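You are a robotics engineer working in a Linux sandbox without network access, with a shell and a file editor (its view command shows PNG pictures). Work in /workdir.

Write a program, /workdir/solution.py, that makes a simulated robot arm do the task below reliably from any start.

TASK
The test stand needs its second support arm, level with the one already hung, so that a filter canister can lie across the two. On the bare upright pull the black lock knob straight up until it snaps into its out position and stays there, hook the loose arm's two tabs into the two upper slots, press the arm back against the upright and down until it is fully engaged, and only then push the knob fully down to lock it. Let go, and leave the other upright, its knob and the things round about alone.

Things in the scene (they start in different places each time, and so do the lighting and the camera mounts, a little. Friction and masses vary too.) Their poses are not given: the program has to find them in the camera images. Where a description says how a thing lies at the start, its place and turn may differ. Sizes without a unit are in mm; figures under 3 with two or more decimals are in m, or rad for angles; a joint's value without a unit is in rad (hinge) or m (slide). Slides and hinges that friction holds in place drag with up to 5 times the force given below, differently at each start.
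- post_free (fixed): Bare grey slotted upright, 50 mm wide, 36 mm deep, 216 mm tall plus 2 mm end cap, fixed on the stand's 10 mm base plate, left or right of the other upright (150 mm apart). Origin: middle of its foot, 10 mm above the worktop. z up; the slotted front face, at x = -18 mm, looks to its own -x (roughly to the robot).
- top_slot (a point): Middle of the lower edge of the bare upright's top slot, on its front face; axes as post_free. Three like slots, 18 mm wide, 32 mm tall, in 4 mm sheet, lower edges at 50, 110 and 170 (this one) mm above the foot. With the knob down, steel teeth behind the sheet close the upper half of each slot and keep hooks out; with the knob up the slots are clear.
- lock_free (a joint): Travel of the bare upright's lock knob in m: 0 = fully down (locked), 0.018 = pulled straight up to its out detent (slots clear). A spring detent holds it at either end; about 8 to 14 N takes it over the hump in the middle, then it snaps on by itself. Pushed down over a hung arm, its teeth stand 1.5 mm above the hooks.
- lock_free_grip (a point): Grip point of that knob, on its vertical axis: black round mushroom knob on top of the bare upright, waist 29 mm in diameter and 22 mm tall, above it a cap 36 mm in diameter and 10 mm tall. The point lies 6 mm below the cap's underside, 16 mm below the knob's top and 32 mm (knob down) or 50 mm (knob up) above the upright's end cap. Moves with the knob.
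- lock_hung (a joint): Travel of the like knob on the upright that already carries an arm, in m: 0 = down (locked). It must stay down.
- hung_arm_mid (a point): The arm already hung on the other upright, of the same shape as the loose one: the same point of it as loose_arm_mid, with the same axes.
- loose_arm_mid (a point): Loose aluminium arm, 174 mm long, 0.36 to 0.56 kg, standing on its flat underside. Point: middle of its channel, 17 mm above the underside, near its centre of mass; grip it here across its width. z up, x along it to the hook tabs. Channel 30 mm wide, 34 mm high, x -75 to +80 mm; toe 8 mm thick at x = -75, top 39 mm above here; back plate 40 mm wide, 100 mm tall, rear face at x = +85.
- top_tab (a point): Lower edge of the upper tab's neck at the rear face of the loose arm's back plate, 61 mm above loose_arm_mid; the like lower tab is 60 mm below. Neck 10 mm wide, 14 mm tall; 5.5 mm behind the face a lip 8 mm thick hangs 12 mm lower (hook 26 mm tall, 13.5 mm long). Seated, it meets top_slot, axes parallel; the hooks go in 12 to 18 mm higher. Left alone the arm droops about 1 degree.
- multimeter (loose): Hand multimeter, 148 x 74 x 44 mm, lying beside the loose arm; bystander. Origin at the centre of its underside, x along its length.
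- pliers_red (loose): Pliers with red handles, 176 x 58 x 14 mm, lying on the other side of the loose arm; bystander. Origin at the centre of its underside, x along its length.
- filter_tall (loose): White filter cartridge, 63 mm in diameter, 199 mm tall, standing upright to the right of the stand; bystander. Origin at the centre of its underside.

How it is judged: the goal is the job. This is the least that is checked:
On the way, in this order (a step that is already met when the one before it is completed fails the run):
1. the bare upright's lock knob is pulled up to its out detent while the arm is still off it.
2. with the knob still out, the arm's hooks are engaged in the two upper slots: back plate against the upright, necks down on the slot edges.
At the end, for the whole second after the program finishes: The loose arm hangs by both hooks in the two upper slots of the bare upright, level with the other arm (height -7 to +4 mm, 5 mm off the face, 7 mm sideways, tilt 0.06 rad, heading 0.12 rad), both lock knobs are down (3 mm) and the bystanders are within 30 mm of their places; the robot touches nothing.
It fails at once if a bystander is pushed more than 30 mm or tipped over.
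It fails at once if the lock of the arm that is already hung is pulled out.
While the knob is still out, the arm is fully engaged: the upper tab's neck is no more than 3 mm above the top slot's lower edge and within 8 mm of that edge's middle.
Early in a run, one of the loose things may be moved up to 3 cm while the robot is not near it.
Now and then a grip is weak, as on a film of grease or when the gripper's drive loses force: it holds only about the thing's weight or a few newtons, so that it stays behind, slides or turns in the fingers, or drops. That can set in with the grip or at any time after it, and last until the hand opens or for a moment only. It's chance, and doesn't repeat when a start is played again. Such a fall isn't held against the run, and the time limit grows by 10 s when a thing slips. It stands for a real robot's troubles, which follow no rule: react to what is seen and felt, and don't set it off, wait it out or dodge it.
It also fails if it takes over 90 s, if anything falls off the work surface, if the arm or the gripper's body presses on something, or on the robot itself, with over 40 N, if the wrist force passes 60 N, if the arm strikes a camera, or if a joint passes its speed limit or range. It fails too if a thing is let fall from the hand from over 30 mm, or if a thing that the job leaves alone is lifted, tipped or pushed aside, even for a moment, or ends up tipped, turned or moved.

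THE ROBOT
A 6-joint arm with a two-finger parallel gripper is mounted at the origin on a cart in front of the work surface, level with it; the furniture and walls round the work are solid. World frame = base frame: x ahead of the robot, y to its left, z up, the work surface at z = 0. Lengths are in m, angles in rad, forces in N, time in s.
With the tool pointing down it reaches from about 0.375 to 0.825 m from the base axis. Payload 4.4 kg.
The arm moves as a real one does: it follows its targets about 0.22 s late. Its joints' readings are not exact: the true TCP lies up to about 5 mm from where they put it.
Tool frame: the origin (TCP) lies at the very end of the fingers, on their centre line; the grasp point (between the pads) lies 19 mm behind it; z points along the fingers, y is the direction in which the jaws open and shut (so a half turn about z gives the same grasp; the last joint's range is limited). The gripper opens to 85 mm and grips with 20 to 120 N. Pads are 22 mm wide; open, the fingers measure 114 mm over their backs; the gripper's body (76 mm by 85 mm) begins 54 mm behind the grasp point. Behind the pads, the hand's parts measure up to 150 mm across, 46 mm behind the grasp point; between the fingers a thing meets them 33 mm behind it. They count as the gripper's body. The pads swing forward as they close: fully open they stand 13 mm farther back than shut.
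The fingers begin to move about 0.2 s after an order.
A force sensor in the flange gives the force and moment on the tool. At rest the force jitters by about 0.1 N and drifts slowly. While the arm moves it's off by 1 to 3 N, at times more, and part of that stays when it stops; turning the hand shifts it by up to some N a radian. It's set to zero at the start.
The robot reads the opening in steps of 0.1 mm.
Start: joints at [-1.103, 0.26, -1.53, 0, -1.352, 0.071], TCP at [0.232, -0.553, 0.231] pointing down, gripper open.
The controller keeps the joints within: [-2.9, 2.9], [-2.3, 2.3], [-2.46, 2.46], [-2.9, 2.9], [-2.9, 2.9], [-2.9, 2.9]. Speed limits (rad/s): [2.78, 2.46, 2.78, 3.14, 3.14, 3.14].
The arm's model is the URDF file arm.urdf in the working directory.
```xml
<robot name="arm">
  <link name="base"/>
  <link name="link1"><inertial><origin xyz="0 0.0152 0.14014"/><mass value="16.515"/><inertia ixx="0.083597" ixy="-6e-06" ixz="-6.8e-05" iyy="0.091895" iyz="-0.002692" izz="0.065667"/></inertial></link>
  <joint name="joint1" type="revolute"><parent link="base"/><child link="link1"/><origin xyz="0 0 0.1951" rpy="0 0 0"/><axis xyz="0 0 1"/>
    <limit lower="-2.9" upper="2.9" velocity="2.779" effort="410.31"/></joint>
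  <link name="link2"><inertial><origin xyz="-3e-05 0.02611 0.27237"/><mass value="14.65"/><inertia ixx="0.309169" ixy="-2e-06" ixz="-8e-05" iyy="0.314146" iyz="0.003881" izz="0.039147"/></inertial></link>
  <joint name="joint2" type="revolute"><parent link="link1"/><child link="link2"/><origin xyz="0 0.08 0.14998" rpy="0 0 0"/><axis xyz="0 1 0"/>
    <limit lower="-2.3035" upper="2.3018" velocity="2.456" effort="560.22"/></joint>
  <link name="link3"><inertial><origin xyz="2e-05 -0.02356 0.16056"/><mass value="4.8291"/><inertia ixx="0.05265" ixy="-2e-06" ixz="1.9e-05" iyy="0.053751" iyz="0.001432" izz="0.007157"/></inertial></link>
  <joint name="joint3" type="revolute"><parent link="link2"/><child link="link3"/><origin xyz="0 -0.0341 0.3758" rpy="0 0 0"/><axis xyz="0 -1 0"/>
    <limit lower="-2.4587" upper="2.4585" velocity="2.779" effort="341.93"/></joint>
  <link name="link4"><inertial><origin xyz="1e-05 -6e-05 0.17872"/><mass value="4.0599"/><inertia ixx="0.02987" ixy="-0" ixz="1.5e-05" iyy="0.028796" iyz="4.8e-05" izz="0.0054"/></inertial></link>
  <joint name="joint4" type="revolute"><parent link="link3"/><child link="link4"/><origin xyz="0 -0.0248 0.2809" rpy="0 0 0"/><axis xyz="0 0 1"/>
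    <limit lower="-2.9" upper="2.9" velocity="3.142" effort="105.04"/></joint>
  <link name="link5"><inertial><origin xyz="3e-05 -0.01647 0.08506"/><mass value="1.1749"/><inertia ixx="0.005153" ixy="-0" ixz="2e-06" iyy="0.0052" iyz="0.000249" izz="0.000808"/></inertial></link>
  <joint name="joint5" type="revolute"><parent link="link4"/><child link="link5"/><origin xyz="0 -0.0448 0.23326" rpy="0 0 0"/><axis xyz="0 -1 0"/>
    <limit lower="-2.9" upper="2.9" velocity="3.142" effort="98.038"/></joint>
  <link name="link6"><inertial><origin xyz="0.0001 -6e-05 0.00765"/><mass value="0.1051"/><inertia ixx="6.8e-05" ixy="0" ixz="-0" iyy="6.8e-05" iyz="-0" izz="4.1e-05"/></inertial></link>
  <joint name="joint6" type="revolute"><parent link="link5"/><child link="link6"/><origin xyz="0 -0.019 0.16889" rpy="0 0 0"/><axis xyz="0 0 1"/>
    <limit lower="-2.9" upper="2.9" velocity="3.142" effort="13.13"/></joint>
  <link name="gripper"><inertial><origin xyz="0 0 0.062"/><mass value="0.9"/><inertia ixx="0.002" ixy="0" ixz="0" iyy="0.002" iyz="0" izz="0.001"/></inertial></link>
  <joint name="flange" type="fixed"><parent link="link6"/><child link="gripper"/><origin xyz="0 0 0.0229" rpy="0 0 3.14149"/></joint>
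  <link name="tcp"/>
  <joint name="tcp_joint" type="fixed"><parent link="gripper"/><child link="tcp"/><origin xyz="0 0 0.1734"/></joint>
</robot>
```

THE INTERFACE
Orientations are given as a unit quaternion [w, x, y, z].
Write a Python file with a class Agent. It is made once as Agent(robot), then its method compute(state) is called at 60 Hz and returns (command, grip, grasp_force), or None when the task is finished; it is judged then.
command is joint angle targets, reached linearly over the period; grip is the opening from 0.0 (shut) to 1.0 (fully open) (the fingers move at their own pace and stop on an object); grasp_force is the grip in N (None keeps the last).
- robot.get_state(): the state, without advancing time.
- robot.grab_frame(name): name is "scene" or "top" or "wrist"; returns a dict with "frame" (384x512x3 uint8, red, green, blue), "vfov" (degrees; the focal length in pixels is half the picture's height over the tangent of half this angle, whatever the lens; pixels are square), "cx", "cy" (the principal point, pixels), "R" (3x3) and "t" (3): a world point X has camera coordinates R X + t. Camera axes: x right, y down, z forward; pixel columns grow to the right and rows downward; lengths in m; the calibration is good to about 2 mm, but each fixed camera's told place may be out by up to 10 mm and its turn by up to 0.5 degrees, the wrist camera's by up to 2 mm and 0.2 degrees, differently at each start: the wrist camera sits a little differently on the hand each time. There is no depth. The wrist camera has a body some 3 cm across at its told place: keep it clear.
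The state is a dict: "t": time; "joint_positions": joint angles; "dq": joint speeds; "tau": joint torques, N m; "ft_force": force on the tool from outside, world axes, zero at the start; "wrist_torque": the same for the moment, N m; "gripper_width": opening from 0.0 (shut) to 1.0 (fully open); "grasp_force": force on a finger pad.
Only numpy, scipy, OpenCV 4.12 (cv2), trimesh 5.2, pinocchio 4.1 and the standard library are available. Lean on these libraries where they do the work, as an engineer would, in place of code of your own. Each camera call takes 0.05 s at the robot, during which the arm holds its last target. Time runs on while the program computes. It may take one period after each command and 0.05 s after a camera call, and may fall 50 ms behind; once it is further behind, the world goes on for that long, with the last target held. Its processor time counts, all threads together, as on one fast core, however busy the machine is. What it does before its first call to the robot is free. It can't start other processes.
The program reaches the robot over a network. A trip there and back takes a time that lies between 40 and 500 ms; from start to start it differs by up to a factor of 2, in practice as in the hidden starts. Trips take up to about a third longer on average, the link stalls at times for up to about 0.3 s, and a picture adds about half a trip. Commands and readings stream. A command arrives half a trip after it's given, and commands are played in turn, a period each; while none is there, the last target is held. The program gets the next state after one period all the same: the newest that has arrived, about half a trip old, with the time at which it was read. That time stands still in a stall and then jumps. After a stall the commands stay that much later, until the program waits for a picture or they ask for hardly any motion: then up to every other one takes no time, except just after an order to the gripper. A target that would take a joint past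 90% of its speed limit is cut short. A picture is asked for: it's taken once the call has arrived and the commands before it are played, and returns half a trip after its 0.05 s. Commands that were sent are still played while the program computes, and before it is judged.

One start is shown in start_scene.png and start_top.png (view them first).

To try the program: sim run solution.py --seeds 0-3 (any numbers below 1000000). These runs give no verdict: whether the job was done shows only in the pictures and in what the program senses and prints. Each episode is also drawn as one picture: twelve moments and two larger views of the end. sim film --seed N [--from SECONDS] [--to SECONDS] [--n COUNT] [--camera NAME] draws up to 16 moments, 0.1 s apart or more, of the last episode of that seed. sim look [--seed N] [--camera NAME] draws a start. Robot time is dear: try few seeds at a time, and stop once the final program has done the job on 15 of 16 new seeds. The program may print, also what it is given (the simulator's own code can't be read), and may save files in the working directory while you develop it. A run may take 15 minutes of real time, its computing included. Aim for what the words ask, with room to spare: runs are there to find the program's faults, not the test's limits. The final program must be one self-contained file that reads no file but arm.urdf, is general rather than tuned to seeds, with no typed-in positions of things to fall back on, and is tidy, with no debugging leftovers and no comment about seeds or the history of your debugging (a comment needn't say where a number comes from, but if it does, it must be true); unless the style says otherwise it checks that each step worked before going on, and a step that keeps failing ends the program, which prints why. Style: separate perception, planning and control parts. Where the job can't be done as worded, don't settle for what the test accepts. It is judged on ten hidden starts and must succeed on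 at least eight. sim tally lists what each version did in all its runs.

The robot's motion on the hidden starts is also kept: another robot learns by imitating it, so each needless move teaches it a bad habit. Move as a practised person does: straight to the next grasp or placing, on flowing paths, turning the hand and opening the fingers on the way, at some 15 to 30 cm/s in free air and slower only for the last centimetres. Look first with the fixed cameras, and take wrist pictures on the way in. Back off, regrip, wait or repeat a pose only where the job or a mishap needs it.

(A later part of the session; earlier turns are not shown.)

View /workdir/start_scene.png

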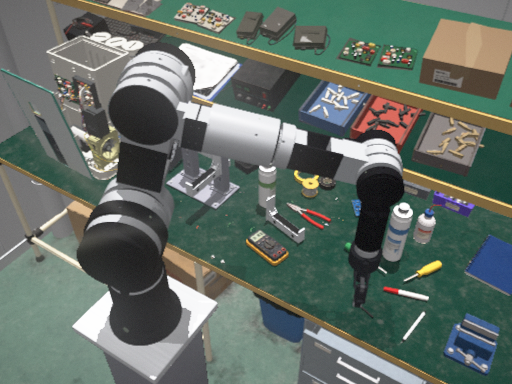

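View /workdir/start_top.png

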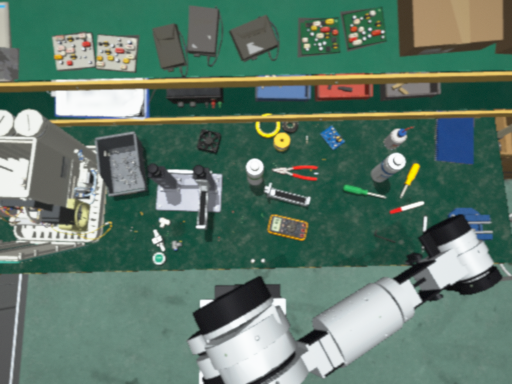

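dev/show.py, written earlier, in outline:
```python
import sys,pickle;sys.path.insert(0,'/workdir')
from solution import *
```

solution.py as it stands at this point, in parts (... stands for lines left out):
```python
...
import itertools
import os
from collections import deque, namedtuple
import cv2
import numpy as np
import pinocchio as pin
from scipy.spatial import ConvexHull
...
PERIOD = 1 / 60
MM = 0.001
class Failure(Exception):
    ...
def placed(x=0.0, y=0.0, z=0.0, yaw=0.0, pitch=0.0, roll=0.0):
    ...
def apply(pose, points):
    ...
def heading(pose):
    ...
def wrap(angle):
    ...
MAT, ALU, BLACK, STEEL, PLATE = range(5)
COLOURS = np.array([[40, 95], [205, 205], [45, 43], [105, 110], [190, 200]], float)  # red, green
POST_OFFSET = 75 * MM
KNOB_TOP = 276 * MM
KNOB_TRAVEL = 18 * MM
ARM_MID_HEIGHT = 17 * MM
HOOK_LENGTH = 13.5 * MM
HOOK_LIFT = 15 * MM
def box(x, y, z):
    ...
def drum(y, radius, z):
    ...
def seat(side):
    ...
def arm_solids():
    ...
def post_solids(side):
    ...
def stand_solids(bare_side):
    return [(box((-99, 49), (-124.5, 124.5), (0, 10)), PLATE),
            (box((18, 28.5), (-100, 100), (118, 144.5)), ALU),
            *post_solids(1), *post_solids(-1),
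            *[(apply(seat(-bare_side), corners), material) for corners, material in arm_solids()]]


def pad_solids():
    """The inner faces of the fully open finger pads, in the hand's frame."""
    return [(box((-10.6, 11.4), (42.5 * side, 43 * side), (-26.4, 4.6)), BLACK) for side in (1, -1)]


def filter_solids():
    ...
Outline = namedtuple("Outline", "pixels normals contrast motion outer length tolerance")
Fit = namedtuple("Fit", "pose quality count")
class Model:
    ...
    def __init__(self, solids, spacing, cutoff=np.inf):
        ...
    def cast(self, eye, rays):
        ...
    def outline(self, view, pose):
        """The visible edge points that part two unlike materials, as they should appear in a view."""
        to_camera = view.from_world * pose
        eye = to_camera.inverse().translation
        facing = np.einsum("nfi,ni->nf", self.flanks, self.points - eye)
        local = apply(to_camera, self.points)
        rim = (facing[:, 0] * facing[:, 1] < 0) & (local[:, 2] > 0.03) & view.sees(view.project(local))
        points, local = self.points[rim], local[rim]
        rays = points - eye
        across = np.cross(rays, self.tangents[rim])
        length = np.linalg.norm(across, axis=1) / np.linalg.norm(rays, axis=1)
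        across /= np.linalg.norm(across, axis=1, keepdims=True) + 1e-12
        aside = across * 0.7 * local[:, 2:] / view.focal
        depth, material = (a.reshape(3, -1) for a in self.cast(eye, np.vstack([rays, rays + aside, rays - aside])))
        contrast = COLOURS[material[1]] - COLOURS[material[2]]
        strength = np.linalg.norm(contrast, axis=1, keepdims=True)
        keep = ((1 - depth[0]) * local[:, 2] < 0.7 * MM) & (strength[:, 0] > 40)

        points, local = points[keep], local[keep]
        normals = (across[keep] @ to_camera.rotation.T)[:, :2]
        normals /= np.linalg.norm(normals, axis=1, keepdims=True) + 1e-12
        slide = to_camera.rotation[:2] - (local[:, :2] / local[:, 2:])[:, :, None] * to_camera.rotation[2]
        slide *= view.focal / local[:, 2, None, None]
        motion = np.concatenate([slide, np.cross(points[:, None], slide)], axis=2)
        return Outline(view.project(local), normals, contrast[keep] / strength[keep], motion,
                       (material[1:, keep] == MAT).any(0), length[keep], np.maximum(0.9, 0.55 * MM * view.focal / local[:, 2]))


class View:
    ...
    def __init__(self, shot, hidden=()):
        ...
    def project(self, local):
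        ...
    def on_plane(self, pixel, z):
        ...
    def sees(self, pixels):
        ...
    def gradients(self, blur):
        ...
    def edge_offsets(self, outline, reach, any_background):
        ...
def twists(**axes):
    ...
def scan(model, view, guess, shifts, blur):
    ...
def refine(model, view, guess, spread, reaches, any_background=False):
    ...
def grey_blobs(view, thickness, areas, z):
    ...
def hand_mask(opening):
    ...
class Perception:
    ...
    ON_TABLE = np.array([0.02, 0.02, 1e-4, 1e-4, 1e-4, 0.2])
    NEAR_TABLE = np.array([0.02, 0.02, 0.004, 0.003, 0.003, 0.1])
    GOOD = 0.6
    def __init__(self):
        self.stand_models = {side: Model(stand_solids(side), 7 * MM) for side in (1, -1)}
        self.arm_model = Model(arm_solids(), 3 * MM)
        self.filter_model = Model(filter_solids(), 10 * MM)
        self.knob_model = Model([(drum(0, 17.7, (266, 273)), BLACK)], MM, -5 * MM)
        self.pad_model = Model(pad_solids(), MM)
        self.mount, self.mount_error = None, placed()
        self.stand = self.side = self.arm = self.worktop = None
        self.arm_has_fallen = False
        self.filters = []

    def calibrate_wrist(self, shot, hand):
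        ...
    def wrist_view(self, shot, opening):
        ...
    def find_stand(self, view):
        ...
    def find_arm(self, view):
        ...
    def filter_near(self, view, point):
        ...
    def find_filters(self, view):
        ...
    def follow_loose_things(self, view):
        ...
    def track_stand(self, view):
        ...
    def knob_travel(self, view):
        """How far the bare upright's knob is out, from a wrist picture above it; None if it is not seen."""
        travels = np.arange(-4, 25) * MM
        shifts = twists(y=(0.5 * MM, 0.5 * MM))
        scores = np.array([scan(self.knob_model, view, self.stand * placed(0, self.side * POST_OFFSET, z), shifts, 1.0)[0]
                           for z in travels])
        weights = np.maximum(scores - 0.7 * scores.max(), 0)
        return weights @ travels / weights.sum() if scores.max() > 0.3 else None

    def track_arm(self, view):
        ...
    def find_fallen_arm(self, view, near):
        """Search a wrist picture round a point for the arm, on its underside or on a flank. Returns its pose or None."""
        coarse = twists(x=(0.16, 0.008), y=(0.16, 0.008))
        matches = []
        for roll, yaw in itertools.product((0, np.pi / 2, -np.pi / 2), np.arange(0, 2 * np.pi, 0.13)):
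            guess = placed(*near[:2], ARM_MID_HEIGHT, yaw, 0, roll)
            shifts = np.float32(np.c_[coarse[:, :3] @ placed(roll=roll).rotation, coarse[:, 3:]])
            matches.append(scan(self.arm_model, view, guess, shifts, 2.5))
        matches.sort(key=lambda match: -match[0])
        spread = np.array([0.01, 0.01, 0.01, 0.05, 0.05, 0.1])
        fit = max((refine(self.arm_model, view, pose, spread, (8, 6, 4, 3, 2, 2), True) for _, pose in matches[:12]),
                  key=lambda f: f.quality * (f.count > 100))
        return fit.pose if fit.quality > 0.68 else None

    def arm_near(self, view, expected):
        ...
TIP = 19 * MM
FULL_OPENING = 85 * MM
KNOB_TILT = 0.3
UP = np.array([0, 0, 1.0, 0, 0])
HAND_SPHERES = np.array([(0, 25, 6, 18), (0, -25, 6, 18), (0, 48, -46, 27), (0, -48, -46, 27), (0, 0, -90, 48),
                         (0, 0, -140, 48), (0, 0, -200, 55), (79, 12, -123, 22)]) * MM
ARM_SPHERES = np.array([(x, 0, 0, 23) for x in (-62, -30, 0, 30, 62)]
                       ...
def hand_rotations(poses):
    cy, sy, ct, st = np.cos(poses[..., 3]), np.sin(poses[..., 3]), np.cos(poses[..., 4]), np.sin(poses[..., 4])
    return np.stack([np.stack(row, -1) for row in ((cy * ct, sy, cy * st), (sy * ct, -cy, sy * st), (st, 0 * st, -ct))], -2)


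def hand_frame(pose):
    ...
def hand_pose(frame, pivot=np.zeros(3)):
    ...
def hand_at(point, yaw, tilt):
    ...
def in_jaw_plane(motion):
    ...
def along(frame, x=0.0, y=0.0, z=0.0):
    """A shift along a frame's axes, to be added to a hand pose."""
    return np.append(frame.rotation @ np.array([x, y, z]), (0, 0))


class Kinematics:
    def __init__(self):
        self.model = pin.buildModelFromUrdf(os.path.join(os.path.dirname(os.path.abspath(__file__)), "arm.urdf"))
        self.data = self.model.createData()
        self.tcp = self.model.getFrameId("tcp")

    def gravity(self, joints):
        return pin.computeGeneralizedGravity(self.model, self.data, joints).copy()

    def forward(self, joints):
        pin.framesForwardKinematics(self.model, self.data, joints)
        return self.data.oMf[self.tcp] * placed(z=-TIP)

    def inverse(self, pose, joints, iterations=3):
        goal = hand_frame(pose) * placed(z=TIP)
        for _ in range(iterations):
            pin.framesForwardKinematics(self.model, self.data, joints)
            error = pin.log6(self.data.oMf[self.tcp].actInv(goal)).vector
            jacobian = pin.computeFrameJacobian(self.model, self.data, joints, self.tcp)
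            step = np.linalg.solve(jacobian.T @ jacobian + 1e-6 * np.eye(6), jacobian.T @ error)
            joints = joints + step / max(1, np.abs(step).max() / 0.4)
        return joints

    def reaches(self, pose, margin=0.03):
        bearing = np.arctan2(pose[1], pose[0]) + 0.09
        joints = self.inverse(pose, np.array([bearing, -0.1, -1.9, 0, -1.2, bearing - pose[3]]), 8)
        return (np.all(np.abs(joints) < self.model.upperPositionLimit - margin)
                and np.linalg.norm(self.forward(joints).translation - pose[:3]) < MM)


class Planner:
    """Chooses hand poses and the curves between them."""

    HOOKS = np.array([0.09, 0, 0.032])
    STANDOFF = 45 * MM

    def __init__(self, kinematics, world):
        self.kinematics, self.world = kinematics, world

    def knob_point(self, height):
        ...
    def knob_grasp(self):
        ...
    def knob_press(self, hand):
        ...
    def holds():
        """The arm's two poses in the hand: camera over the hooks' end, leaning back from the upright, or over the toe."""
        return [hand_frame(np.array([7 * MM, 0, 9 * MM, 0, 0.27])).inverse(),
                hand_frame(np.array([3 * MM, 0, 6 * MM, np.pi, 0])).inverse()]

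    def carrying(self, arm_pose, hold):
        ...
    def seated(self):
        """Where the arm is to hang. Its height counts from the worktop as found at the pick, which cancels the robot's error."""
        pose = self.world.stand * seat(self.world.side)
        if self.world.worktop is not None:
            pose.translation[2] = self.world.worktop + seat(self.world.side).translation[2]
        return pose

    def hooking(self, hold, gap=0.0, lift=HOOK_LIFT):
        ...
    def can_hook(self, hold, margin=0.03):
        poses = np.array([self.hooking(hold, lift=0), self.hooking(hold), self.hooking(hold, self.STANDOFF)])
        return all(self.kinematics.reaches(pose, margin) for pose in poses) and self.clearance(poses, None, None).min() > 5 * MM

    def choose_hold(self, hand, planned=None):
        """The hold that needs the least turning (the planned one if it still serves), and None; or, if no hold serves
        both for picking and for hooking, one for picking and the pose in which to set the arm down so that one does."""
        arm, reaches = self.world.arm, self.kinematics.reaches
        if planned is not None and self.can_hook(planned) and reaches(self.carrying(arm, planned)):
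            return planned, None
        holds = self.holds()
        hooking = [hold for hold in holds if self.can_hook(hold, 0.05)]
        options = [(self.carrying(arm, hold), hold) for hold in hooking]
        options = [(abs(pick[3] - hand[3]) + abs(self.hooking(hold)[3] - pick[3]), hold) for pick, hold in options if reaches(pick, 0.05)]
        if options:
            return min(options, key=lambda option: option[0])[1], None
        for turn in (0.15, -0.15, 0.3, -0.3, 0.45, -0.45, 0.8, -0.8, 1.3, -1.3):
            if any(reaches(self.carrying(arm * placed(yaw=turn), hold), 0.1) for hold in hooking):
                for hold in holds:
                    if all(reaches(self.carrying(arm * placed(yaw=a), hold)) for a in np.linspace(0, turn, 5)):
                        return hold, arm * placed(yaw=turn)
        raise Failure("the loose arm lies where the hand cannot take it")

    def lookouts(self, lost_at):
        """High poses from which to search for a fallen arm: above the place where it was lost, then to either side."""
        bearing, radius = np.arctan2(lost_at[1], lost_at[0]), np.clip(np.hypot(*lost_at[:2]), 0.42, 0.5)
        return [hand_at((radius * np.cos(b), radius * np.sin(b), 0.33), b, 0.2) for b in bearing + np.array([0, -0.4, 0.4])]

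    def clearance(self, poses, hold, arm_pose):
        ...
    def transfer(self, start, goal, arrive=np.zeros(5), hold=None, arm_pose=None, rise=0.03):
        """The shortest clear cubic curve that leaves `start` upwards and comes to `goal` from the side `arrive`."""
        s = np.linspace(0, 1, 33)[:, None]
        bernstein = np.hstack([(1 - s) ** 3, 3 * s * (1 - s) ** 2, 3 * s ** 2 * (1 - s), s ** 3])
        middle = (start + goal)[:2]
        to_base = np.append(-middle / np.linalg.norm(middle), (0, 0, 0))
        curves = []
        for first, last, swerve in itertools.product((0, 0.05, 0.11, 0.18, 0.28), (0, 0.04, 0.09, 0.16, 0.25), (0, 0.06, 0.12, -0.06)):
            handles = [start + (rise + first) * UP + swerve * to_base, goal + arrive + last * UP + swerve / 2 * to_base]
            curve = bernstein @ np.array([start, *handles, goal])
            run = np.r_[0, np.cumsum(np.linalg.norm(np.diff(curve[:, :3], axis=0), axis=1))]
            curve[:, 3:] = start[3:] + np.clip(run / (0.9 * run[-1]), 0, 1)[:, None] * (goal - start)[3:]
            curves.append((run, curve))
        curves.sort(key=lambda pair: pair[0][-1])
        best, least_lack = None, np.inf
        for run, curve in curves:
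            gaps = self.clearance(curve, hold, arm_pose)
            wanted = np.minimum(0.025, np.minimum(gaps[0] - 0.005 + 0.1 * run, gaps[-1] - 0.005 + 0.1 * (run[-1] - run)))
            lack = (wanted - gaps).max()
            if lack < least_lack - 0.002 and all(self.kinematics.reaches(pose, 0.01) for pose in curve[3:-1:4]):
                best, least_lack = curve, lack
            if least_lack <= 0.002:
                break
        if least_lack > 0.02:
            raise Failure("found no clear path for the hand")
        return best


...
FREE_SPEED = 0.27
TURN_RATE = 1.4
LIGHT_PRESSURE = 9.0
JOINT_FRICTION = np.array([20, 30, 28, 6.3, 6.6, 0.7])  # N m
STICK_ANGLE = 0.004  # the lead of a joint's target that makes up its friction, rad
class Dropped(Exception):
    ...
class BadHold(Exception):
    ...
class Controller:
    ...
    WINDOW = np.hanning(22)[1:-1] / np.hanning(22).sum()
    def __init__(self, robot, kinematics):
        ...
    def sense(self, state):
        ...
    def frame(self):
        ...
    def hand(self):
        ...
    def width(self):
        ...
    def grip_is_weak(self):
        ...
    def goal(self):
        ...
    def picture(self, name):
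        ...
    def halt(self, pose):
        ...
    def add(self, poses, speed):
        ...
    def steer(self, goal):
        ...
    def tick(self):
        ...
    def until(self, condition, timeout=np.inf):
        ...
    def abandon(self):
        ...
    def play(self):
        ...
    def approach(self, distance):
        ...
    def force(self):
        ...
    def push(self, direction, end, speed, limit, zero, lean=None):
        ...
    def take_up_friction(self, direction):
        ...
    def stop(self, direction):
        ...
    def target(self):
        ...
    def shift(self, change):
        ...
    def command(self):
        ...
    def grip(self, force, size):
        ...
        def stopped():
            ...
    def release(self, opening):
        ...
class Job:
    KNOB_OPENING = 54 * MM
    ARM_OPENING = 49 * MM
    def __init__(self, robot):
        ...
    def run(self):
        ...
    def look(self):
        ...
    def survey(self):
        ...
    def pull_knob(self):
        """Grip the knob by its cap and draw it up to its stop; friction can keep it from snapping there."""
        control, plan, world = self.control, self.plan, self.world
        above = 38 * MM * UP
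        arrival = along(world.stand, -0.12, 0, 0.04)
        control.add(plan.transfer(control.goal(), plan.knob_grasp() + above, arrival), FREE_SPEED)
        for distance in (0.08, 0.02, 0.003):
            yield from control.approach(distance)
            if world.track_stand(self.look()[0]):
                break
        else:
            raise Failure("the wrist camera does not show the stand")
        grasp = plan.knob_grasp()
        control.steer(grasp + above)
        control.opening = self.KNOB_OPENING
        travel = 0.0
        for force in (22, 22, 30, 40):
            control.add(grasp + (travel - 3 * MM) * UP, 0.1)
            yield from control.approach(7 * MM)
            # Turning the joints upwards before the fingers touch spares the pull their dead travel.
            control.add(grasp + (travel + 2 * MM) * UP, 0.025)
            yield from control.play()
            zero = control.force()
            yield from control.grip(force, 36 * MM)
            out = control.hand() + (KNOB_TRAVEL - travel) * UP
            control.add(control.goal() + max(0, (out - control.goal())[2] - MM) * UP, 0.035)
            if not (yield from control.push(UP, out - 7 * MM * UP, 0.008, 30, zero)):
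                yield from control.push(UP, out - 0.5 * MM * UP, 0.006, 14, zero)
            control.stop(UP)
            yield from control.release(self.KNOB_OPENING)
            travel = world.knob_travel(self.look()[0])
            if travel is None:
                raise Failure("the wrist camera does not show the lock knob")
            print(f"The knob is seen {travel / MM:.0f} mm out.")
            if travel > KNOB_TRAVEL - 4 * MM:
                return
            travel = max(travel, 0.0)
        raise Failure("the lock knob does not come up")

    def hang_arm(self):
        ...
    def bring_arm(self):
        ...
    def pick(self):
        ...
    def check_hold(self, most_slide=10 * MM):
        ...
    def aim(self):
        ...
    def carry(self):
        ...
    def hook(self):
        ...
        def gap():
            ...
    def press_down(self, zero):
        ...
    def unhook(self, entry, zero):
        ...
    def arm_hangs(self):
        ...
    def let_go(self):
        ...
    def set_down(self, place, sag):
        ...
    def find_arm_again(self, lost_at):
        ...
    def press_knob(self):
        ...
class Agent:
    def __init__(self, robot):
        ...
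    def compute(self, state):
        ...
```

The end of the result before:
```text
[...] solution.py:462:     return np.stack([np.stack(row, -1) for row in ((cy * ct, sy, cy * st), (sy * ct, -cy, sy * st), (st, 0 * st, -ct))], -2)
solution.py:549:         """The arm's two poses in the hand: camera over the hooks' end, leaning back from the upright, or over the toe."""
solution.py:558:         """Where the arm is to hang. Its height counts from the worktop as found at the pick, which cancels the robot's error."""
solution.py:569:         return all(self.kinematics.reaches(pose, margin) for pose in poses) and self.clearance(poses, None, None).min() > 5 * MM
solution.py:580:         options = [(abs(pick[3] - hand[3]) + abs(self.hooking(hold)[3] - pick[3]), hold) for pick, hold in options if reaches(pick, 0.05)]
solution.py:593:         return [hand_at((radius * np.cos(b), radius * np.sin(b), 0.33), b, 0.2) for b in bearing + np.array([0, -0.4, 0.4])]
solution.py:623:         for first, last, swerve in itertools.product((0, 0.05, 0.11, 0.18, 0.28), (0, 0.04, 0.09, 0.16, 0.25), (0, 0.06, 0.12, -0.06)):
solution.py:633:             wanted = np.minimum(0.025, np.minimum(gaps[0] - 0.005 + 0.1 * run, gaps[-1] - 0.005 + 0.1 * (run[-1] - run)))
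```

```bash
cd /workdir && cat > dev/patch4.py <<'E'
s=open('solution.py').read()
def rep(a,b):
    global s
    assert s.count(a)==1,(s.count(a),a)
    s=s.replace(a,b)
rep("Model([(drum(0, 17.7, (266, 273)), BLACK)], MM, -5 * MM)","Model(knob_cap_solids(), MM, cutoff=-5 * MM)")
rep("def pad_solids():",'''def knob_cap_solids():
    """A lowered knob's cap, up to where its rounded rim shows from close above, about the upright's axis."""
    return [(drum(0, 17.7, (266, 271)), BLACK)]


def pad_solids():''')
rep("travel > KNOB_TRAVEL - 4 * MM","travel > KNOB_TRAVEL - 3 * MM")
rep("""        return Outline(view.project(local), normals, contrast[keep] / strength[keep], motion,
                       (material[1:, keep] == MAT).any(0), length[keep], np.maximum(0.9, 0.55 * MM * view.focal / local[:, 2]))
""","""        tolerance = np.maximum(0.9, 0.55 * MM * view.focal / local[:, 2])
        return Outline(view.project(local), normals, contrast[keep] / strength[keep], motion,
                       (material[1:, keep] == MAT).any(0), length[keep], tolerance)
""")
rep("""        scores = np.array([scan(self.knob_model, view, self.stand * placed(0, self.side * POST_OFFSET, z), shifts, 1.0)[0]
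                           for z in travels])
""","""        post = self.stand * placed(y=self.side * POST_OFFSET)
        scores = np.array([scan(self.knob_model, view, post * placed(z=z), shifts, 1.0)[0] for z in travels])
""")
rep("Search a wrist picture round a point for the arm, on its underside or on a flank. Returns its pose or None.","Search a wrist picture round a point for the arm, upright or on a flank; return its pose or None.")
rep("""    return np.stack([np.stack(row, -1) for row in ((cy * ct, sy, cy * st), (sy * ct, -cy, sy * st), (st, 0 * st, -ct))], -2)
""","""    rows = (cy * ct, sy, cy * st), (sy * ct, -cy, sy * st), (st, 0 * st, -ct)
    return np.stack([np.stack(row, -1) for row in rows], -2)
""")
rep("The arm's two poses in the hand: camera over the hooks' end, leaning back from the upright, or over the toe.","The arm's two poses in the hand: camera over the hooks, leaning clear of the upright, or over the toe.")
rep("Where the arm is to hang. Its height counts from the worktop as found at the pick, which cancels the robot's error.","Where the arm is to hang; its height counts from the worktop as seen at the pick, so errors cancel.")
rep("""        return all(self.kinematics.reaches(pose, margin) for pose in poses) and self.clearance(poses, None, None).min() > 5 * MM
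""","""        return (all(self.kinematics.reaches(pose, margin) for pose in poses)
                and self.clearance(poses, None, None).min() > 5 * MM)
""")
rep("""        options = [(self.carrying(arm, hold), hold) for hold in hooking]
        options = [(abs(pick[3] - hand[3]) + abs(self.hooking(hold)[3] - pick[3]), hold) for pick, hold in options if reaches(pick, 0.05)]
""","""        picks = [(self.carrying(arm, hold), hold) for hold in hooking]
        options = [(abs(pick[3] - hand[3]) + abs(self.hooking(hold)[3] - pick[3]), hold)
                   for pick, hold in picks if reaches(pick, 0.05)]
""")
rep("""        return [hand_at((radius * np.cos(b), radius * np.sin(b), 0.33), b, 0.2) for b in bearing + np.array([0, -0.4, 0.4])]
""","""        return [hand_at((radius * np.cos(b), radius * np.sin(b), 0.33), b, 0.2)
                for b in (bearing, bearing - 0.4, bearing + 0.4)]
""")
rep("""        for first, last, swerve in itertools.product((0, 0.05, 0.11, 0.18, 0.28), (0, 0.04, 0.09, 0.16, 0.25), (0, 0.06, 0.12, -0.06)):
""","""        for first, last, swerve in itertools.product(self.CLIMBS, self.DESCENTS, self.SWERVES):
""")
rep("    STANDOFF = 45 * MM\n","""    STANDOFF = 45 * MM
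    CLIMBS = (0, 0.05, 0.11, 0.18, 0.28)
    DESCENTS = (0, 0.04, 0.09, 0.16, 0.25)
    SWERVES = (0, 0.06, 0.12, -0.06)
""")
rep("""            wanted = np.minimum(0.025, np.minimum(gaps[0] - 0.005 + 0.1 * run, gaps[-1] - 0.005 + 0.1 * (run[-1] - run)))
""","""            near_ends = np.minimum(gaps[0] + 0.1 * run, gaps[-1] + 0.1 * (run[-1] - run))
            wanted = np.minimum(0.025, near_ends - 0.005)
""")
open('solution.py','w').write(s)
E
python dev/patch4.py; awk 'length>120{print FNR": "$0}' solution.py; python -m pyflakes solution.py 2>&1 | head; echo '{"56d72":[["hook",0.2,0.4,40]]}' > dev/faults.json; sim run dev/fault.py --seeds 0,6,8,9
```

```text
seed 0: ran (44.79 s, 0.68 s of it while the program computed)
  peaks (forces smoothed over 0.04 s; joint_speed as a share of its limit): {'wrist_N': 28.91, 'joint_speed': 0.41}
  printed:
    log 56d72
    The knob is seen 17 mm out.
    FAULT hook 40 13.2417
    Lost the arm: it has left the fingers.
    The arm does not hang on the upright.
    Setting the arm down to grip it again: it has slipped too far to be hooked in.
    Pressed the arm down to -0.4 mm from its seat; a stop was felt.
    Pushed the knob to -0.4 mm from fully down; a stop was felt.
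    Done: the arm is hung and locked.
seed 6: ran (27.0 s, 0.2 s of it while the program computed)
  peaks (forces smoothed over 0.04 s; joint_speed as a share of its limit): {'wrist_N': 29.62, 'joint_speed': 0.35}
  printed:
    log c6a9f
    The knob is seen 19 mm out.
    Pressed the arm down to +0.3 mm from its seat; a stop was felt.
    Pushed the knob to -0.2 mm from fully down; a stop was felt.
    Done: the arm is hung and locked.
seed 8: ran (27.09 s, 0.19 s of it while the program computed)
  peaks (forces smoothed over 0.04 s; joint_speed as a share of its limit): {'wrist_N': 31.36, 'joint_speed': 0.3}
  printed:
    log 5be57
    The knob is seen 20 mm out.
    Pressed the arm down to -0.9 mm from its seat; a stop was felt.
    Pushed the knob to +0.7 mm from fully down; a stop was felt.
    Done: the arm is hung and locked.
seed 9: ran (26.81 s, 0.32 s of it while the program computed)
  peaks (forces smoothed over 0.04 s; joint_speed as a share of its limit): {'wrist_N': 32.2, 'joint_speed': 0.41}
  printed:
    log 0cbeb
    The knob is seen 20 mm out.
    Pressed the arm down to -1.3 mm from its seat; a stop was felt.
    Pushed the knob to +0.5 mm from fully down; a stop was felt.
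    Done: the arm is hung and locked.
seed 0 drawn, picture: /workdir/pics/film_55_0.png
seed 6 drawn, picture: /workdir/pics/film_55_6.png
seed 8 drawn, picture: /workdir/pics/film_55_8.png
seed 9 drawn, picture: /workdir/pics/film_55_9.png
4 run
```

```bash
cd /workdir && cat > dev/speed.py <<'E'
from show import *
K=Kinematics()
L=[e for e in load(sys.argv[1]) if e[0]=='tick' and e[2] is not None]
T=np.array([e[1]['t'] for e in L]);P=np.array([K.forward(e[1]['joint_positions']).translation for e in L])
ts=np.arange(0,T[-1],.25);Q=np.stack([np.interp(ts,T,p) for p in P.T],1);v=np.linalg.norm(np.diff(Q,axis=0),axis=1)/.25*1000
last=None
for t,s in zip(ts,v):
    ph=[x for x in L[min(np.searchsorted(T,t),len(L)-1)][3].split('/') if x not in('until','approach','hang_arm','bring_arm','play')]
    ph='/'.join(ph)
    if ph!=last: print('\n%5.2f %-24s'%(t,ph),end='');last=ph
    print('%4.0f'%s,end='')
print()
E
python dev/speed.py 0cbeb
```

```text

 0.00 pull_knob                  0   0   4 128 253 269 269 269 268 268 267 260 260 264 267 263 208  75  18  87  58  24
 5.50 pull_knob/grip             0   5
 6.00 pull_knob/push             0   7  28  13   8   8   7
 7.75 pull_knob/release          3   4
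 8.25 pick                       6   4  65 168 264 269 270 268 265 283 256 191  58  74  70 120  53
12.50 pick/grip                  5   1
13.00 carry                      4  46 162 103 204 272 268 269 266 260 258 258 202
16.25 hook                      92  41  46  42  13
17.50 hook/push                 13  13  15  17  11   9
19.00 hook/press_down/push       5   0  11  21  15   6   5   4
21.00 let_go/release             2   3
21.50 let_go                    15  44 197
22.25 press_knob               186 183 263 120  56
23.50 press_knob/push           45  39  11   5   3
24.75 press_knob                 0  46
```

```bash
cd /workdir && sed -i 's/it has slipped too far to be hooked in/it cannot be hooked in as it lies in the fingers/' solution.py && sed -n '/^class Job/,$p' solution.py; python - <<'E'
import ast,re
s=open('/workdir/solution.py').read();t=ast.parse(s)
names=[n.name for n in ast.walk(t) if isinstance(n,(ast.FunctionDef,ast.ClassDef))]+re.findall(r'^\s*([A-Z_]{3,}) =',s,re.M)
print('unused',[n for n in names if len(re.findall(r'\b'+n+r'\b',s))<2])
E
```

```bash
cd /workdir && sleep 2; sim run solution.py --seeds 100-107
```

```text
class Job:
    KNOB_OPENING = 54 * MM
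    ARM_OPENING = 49 * MM

    def __init__(self, robot):
        kinematics = Kinematics()
        self.world = Perception()
        self.plan = Planner(kinematics, self.world)
        self.control = Controller(robot, kinematics)
        self.hold = self.hold_as_picked = self.seen_as_picked = self.first_place = None

    def run(self):
        self.survey()
        yield from self.pull_knob()
        yield from self.hang_arm()
        yield from self.press_knob()
        print("Done: the arm is hung and locked.")

    def look(self):
        return self.world.wrist_view(self.control.picture("wrist"), self.control.width())

    def survey(self):
        self.world.calibrate_wrist(self.control.picture("wrist"), self.control.frame())
        for _ in range(3):
            view = View(self.control.picture("top"))
            if self.world.find_stand(view) and self.world.find_arm(view):
                self.world.find_filters(view)
                return
        raise Failure("the top camera does not show the stand and the loose arm")

    def pull_knob(self):
        """Grip the knob by its cap and draw it up to its stop; friction can keep it from snapping there."""
        control, plan, world = self.control, self.plan, self.world
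        above = 38 * MM * UP
        arrival = along(world.stand, -0.12, 0, 0.04)
        control.add(plan.transfer(control.goal(), plan.knob_grasp() + above, arrival), FREE_SPEED)
        for distance in (0.08, 0.02, 0.003):
            yield from control.approach(distance)
            if world.track_stand(self.look()[0]):
                break
        else:
            raise Failure("the wrist camera does not show the stand")
        grasp = plan.knob_grasp()
        control.steer(grasp + above)
        control.opening = self.KNOB_OPENING
        travel = 0.0
        for force in (22, 22, 30, 40):
            control.add(grasp + (travel - 3 * MM) * UP, 0.1)
            yield from control.approach(7 * MM)
            # Turning the joints upwards before the fingers touch spares the pull their dead travel.
            control.add(grasp + (travel + 2 * MM) * UP, 0.025)
            yield from control.play()
            zero = control.force()
            yield from control.grip(force, 36 * MM)
            out = control.hand() + (KNOB_TRAVEL - travel) * UP
            control.add(control.goal() + max(0, (out - control.goal())[2] - MM) * UP, 0.035)
            if not (yield from control.push(UP, out - 7 * MM * UP, 0.008, 30, zero)):
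                yield from control.push(UP, out - 0.5 * MM * UP, 0.006, 14, zero)
            control.stop(UP)
            yield from control.release(self.KNOB_OPENING)
            travel = world.knob_travel(self.look()[0])
            if travel is None:
                raise Failure("the wrist camera does not show the lock knob")
            print(f"The knob is seen {travel / MM:.0f} mm out.")
            if travel > KNOB_TRAVEL - 3 * MM:
                return
            travel = max(travel, 0.0)
        raise Failure("the lock knob does not come up")

    def hang_arm(self):
        control = self.control
        self.world.follow_loose_things(View(control.picture("top")))
        control.add(control.goal() + 30 * MM * UP, 0.15)
        for _ in range(5):
            try:
                if not (yield from self.bring_arm()):
                    continue
            except Dropped as mishap:
                print(f"Lost the arm: {mishap}.")
                control.abandon()
            lost_at = control.hand()
            if (yield from self.let_go()):
                return
            yield from self.find_arm_again(lost_at)
        raise Failure("the arm could not be hung in five tries")

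    def bring_arm(self):
        """Take the arm to the upright and engage it (True), or end with it standing on the worktop again (False)."""
        turned = yield from self.pick()
        if turned is not None:
            print("The last joint cannot turn far enough; setting the arm down turned.")
            yield from self.set_down(turned, 3 * MM)
            return False
        try:
            yield from self.carry()
            yield from self.hook()
        except BadHold as mishap:
            print(f"Setting the arm down to grip it again: {mishap}.")
            self.control.abandon()
            yield from self.set_down(self.first_place, 20 * MM)
            return False
        return True

    def pick(self):
        """Grip the standing arm. Returns None, or the pose it must first be turned to on the worktop."""
        control, plan, world = self.control, self.plan, self.world
        above = 50 * MM * UP
        hold, turned = plan.choose_hold(control.goal())
        for distance in (0.11, 0.04, 0.01, 0.01):
            hover = plan.carrying(world.arm, hold) + above
            if np.abs(hover - control.goal()).max() > MM:
                control.add(plan.transfer(control.goal(), hover, 0.08 * UP, arm_pose=world.arm), FREE_SPEED)
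            yield from control.approach(distance)
            if world.track_arm(self.look()[0]):
                hold, turned = plan.choose_hold(hover, hold)
                grasp = plan.carrying(world.arm, hold)
                if abs(grasp[3] - hover[3]) < 0.3:
                    break
        else:
            raise Failure("the wrist camera does not show the loose arm")
        control.opening = self.ARM_OPENING
        control.steer(grasp + above)
        control.add(grasp, 0.12)
        yield from control.approach(8 * MM)
        width = yield from control.grip(75, 30 * MM)
        view, hand = self.look()
        seen = world.arm_near(view, hand * hold)
        if seen is None or abs(width - 30 * MM) > 5 * MM or control.grip_is_weak():
            raise Dropped("the fingers have no firm hold on it")
        if world.arm_has_fallen:
            world.arm = seen  # it need not lie level
        else:
            world.worktop = world.arm.translation[2] - ARM_MID_HEIGHT
        if self.first_place is None:
            self.first_place = world.arm
        self.hold = self.hold_as_picked = hold * in_jaw_plane(hold.actInv(hand.actInv(world.arm)))
        self.seen_as_picked = hand.actInv(seen)
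        control.holding = True
        return turned

    def check_hold(self, most_slide=10 * MM):
        """Look at the held arm and allow for any slip; return whether that slip is small enough to go on."""
        view, hand = self.look()
        seen = self.world.arm_near(view, hand * self.seen_as_picked * self.hold_as_picked.actInv(self.hold))
        if seen is None:
            return False
        slip = in_jaw_plane(self.seen_as_picked.actInv(hand.actInv(seen)))
        slide, turn = np.linalg.norm(slip.translation), np.linalg.norm(pin.log3(slip.rotation))
        if slide > 1.8 * MM or turn > 0.022:
            print(f"The arm has slid {slide / MM:.0f} mm and turned {turn:.2f} rad in the fingers.")
            self.hold = self.hold_as_picked * slip
        return slide < most_slide and turn < 0.08

    def aim(self):
        """Check the hold and bend the queued motion to end in line with the slots."""
        if not (self.check_hold() and self.plan.can_hook(self.hold)):
            raise BadHold("it cannot be hooked in as it lies in the fingers")
        self.control.steer(self.plan.hooking(self.hold, self.plan.STANDOFF))

    def carry(self):
        control, plan = self.control, self.plan
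        start, standoff = control.goal(), plan.hooking(self.hold, plan.STANDOFF)
        control.add(start + 45 * MM * UP, 0.15)
        control.add(plan.transfer(control.goal(), standoff, along(self.world.stand, -0.04), self.hold), FREE_SPEED)
        yield from control.until(lambda: control.hand()[2] > start[2] + 15 * MM, 1)
        if not self.check_hold(3 * MM) or control.grip_is_weak():
            raise BadHold("the grip does not bear its weight")
        yield from control.approach(0.05)
        self.aim()

    def hook(self):
        """Put the hooks through the slots and press the arm back and down; try a little aside if they are blocked."""
        control, plan, world = self.control, self.plan, self.world
        inward = along(world.stand, 1)

        def gap():
            return (plan.hooking(self.hold) - control.hand()) @ inward

        for y, z in ((0, 0), (0, -4.5), (0, 4.5), (5, 0), (-5, 0)):
            entry = plan.hooking(self.hold) + along(world.stand, 0, y * MM, z * MM)
            control.add(entry - (HOOK_LENGTH + 8 * MM) * inward, 0.05)
            control.add(entry - (HOOK_LENGTH - 4 * MM) * inward, 0.013)
            control.add(entry - 3 * MM * inward, 0.018)
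            yield from control.until(lambda: gap() < HOOK_LENGTH + 6 * MM, 1)
            zero = control.force()
            if not (yield from control.push(inward, entry + 10 * MM * inward, 0.008, 6, zero)):
                self.check_hold()
            if gap() < 0.6 * HOOK_LENGTH:
                if (yield from self.press_down(zero)) or not (yield from self.unhook(entry, zero)):
                    return
            print("The hooks did not engage; backing off.")
            control.shift(-2 * MM * inward)
            control.add(plan.hooking(self.hold, plan.STANDOFF), 0.08)
            yield from control.approach(10 * MM)
            self.aim()
        raise BadHold("its hooks do not go into the slots")

    def press_down(self, zero):
        """With the back plate on the upright, press the necks onto the slots' edges; return whether they got there."""
        control = self.control
        inward = along(self.world.stand, 1)
        seated = self.plan.hooking(self.hold, lift=0)
        control.shift(0.5 * MM * inward)
        control.take_up_friction(-UP)
        control.add(control.goal() - (control.goal()[2] - seated[2] - 1.5 * MM) * UP, 0.02)
        felt = yield from control.push(-UP, seated - 7 * MM * UP, 0.005, 11, zero, inward)
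        control.shift(2 * MM * UP)
        height = (control.hand() - seated)[2]
        print(f"Pressed the arm down to {height / MM:+.1f} mm from its seat; {'a' if felt else 'no'} stop was felt.")
        return (felt and abs(height) < 3 * MM) or self.arm_hangs()

    def unhook(self, entry, zero):
        """Draw the hooks up and out of the slots; False if they hold on, which means that they are engaged."""
        control, outward = self.control, along(self.world.stand, -1)
        control.wanted_lead = np.zeros(6)
        control.shift(1.5 * MM * outward)
        yield from control.push(UP, entry - 2 * MM * UP, 0.008, 15, zero)
        return not (yield from control.push(outward, control.hand() + 6 * MM * outward, 0.008, 15, zero))

    def arm_hangs(self):
        """Whether the wrist camera shows the arm in its place on the upright."""
        drooping = self.plan.seated() * placed(z=-1.5 * MM, pitch=-0.017)
        seen = self.world.arm_near(self.look()[0], drooping)
        if seen is None:
            return False
        error = drooping.actInv(seen)
        return (np.all(np.abs(error.translation) < (9 * MM, 6 * MM, 8 * MM))
                and np.linalg.norm(pin.log3(error.rotation)) < 0.09)

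    def let_go(self):
        """Open the hand and raise it, bound for the knob if at the stand; return whether the arm hangs there."""
        control, plan = self.control, self.plan
        yield from control.release(self.KNOB_OPENING)
        start, seated = control.goal(), plan.seated()
        control.add(start + 40 * MM * UP, 0.15)
        if np.linalg.norm(start[:3] - seated.translation) > 0.07:
            return False
        over_knob = plan.knob_press(start) + (KNOB_TRAVEL + 15 * MM) * UP
        control.add(plan.transfer(control.goal(), over_knob, 0.03 * UP, arm_pose=seated), FREE_SPEED)
        for rise in (0.02, 0.07):
            yield from control.until(lambda: control.hand()[2] > start[2] + rise, 1)
            if self.arm_hangs():
                return True
        print("The arm does not hang on the upright.")
        control.abandon()
        return False

    def set_down(self, place, sag):
        """Stand the arm, which may have sunk by `sag` in the fingers, on the worktop; open the hand and raise it."""
        control, plan, world = self.control, self.plan, self.world
        place = placed(*place.translation[:2], world.worktop + ARM_MID_HEIGHT, heading(place))
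        low = plan.carrying(place, self.hold_as_picked) + 2 * MM * UP
        if np.linalg.norm((low - control.goal())[:2]) < 0.03:
            over = low + max((control.goal() - low)[2], sag + 5 * MM) * UP
            control.add(control.goal() + (over - control.goal())[2] * UP, 0.1)
            control.add(over, 0.1)
        else:
            control.add(plan.transfer(control.goal(), low + 70 * MM * UP, 0.06 * UP, self.hold), FREE_SPEED)
        control.add(low + sag * UP, 0.06)
        yield from control.approach(20 * MM)
        yield from control.push(-UP, low, 0.006, 15, control.force())
        control.stop(UP)
        world.arm, world.arm_has_fallen = place, False
        yield from control.release(self.KNOB_OPENING)
        control.add(control.goal() + 40 * MM * UP, 0.15)
        yield from self.find_arm_again(low)

    def find_arm_again(self, lost_at):
        """Rise above the place where the arm left the hand and look for it."""
        control, plan, world = self.control, self.plan, self.world
        if np.linalg.norm(control.goal()[:2] - world.arm.translation[:2]) < 0.08:
            control.add(control.goal() + max(0, 0.12 - control.goal()[2]) * UP, 0.2)
            yield from control.approach(15 * MM)
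            if world.track_arm(self.look()[0]):
                return
        world.arm_has_fallen = True
        for lookout in plan.lookouts(lost_at):
            control.add(plan.transfer(control.goal(), lookout), FREE_SPEED)
            yield from control.approach(10 * MM)
            found = world.find_fallen_arm(self.look()[0], lookout[:3])
            if found is not None:
                if found.rotation[2, 2] < 0.9:
                    raise Failure("the arm has fallen on its side, and the hand cannot stand it up")
                world.arm = found
                return
        raise Failure("the fallen arm is not to be seen")

    def press_knob(self):
        """Push the knob down with the shut fingertips; the hand is already on its way to it."""
        control = self.control
        press = self.plan.knob_press(control.goal())
        control.opening = 0.0
        for _ in range(2):
            control.add(press + (KNOB_TRAVEL + 3 * MM) * UP, 0.08)
            control.add(press + 4 * MM * UP, 0.035)
            yield from control.approach(KNOB_TRAVEL + 6 * MM)
            zero = control.force()
            felt = ((yield from control.push(-UP, press + 7 * MM * UP, 0.006, 26, zero))
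                    or (yield from control.push(-UP, press - 8 * MM * UP, 0.006, 7, zero)))
            height = (control.hand() - press)[2]
            print(f"Pushed the knob to {height / MM:+.1f} mm from fully down; {'a' if felt else 'no'} stop was felt.")
            control.add(control.goal() + 50 * MM * UP, 0.15)
            yield from control.approach(10 * MM)
            if felt and height < 4 * MM:
                return
        raise Failure("the lock knob does not go fully down")


class Agent:
    def __init__(self, robot):
        self.job = Job(robot)
        self.commands = self.job.run()

    def compute(self, state):
        self.job.control.sense(state)
        try:
            return next(self.commands, None)
        except Failure as failure:
            print(f"Stopped: {failure}.")
            return None
unused ['Agent', 'compute']
```

```text
seed 100: ran (1.8 s)
  peaks (forces smoothed over 0.04 s; joint_speed as a share of its limit): {'wrist_N': 0.04, 'joint_speed': 0.0}
  printed:
    Stopped: the top camera does not show the stand and the loose arm.
seed 101: ran (24.07 s, 0.17 s of it while the program computed)
  peaks (forces smoothed over 0.04 s; joint_speed as a share of its limit): {'wrist_N': 27.45, 'joint_speed': 0.81}
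  printed:
    The knob is seen 18 mm out.
    Pressed the arm down to -0.2 mm from its seat; a stop was felt.
    Pushed the knob to +0.3 mm from fully down; a stop was felt.
    Done: the arm is hung and locked.
seed 102: ran (28.14 s, 0.65 s of it while the program computed)
  peaks (forces smoothed over 0.04 s; joint_speed as a share of its limit): {'wrist_N': 37.31, 'joint_speed': 0.19}
  printed:
    The knob is seen 18 mm out.
    The last joint cannot turn far enough; setting the arm down turned.
    The last joint cannot turn far enough; setting the arm down turned.
    The last joint cannot turn far enough; setting the arm down turned.
    The last joint cannot turn far enough; setting the arm down turned.
    The last joint cannot turn far enough; setting the arm down turned.
    Stopped: the arm could not be hung in five tries.
seed 103: ran (25.17 s, 0.17 s of it while the program computed)
  peaks (forces smoothed over 0.04 s; joint_speed as a share of its limit): {'wrist_N': 30.82, 'joint_speed': 0.76}
  printed:
    The knob is seen 18 mm out.
    Pressed the arm down to -0.9 mm from its seat; a stop was felt.
    Pushed the knob to -0.1 mm from fully down; a stop was felt.
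    Done: the arm is hung and locked.
seed 104: ran (25.59 s, 0.18 s of it while the program computed)
  peaks (forces smoothed over 0.04 s; joint_speed as a share of its limit): {'wrist_N': 28.97, 'joint_speed': 0.31}
  printed:
    The knob is seen 19 mm out.
    Pressed the arm down to -1.8 mm from its seat; a stop was felt.
    Pushed the knob to +0.7 mm from fully down; a stop was felt.
    Done: the arm is hung and locked.
seed 105: ran (25.23 s, 0.17 s of it while the program computed)
  peaks (forces smoothed over 0.04 s; joint_speed as a share of its limit): {'wrist_N': 27.31, 'joint_speed': 0.24}
  printed:
    The knob is seen 19 mm out.
    Pressed the arm down to -1.6 mm from its seat; a stop was felt.
    Pushed the knob to +0.1 mm from fully down; a stop was felt.
    Done: the arm is hung and locked.
seed 106: ran (26.83 s, 0.15 s of it while the program computed)
  peaks (forces smoothed over 0.04 s; joint_speed as a share of its limit): {'wrist_N': 32.53, 'joint_speed': 0.43}
  printed:
    The knob is seen 19 mm out.
    Pressed the arm down to -0.9 mm from its seat; a stop was felt.
    Pushed the knob to +0.2 mm from fully down; a stop was felt.
    Done: the arm is hung and locked.
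seed 107: ran (41.22 s, 2.69 s of it while the program computed)
  peaks (forces smoothed over 0.04 s; joint_speed as a share of its limit): {'wrist_N': 35.94, 'joint_speed': 0.27}
  printed:
    The knob is seen 18 mm out.
    The last joint cannot turn far enough; setting the arm down turned.
    The last joint cannot turn far enough; setting the arm down turned.
    The last joint cannot turn far enough; setting the arm down turned.
    The last joint cannot turn far enough; setting the arm down turned.
    The last joint cannot turn far enough; setting the arm down turned.
    Stopped: the arm could not be hung in five tries.
seed 101 drawn, picture: /workdir/pics/film_63_101.png
seed 102 drawn, picture: /workdir/pics/film_63_102.png
seed 103 drawn, picture: /workdir/pics/film_63_103.png
seed 104 drawn, picture: /workdir/pics/film_63_104.png
seed 105 drawn, picture: /workdir/pics/film_63_105.png
seed 106 drawn, picture: /workdir/pics/film_63_106.png
seed 107 drawn, picture: /workdir/pics/film_63_107.png
8 run
```

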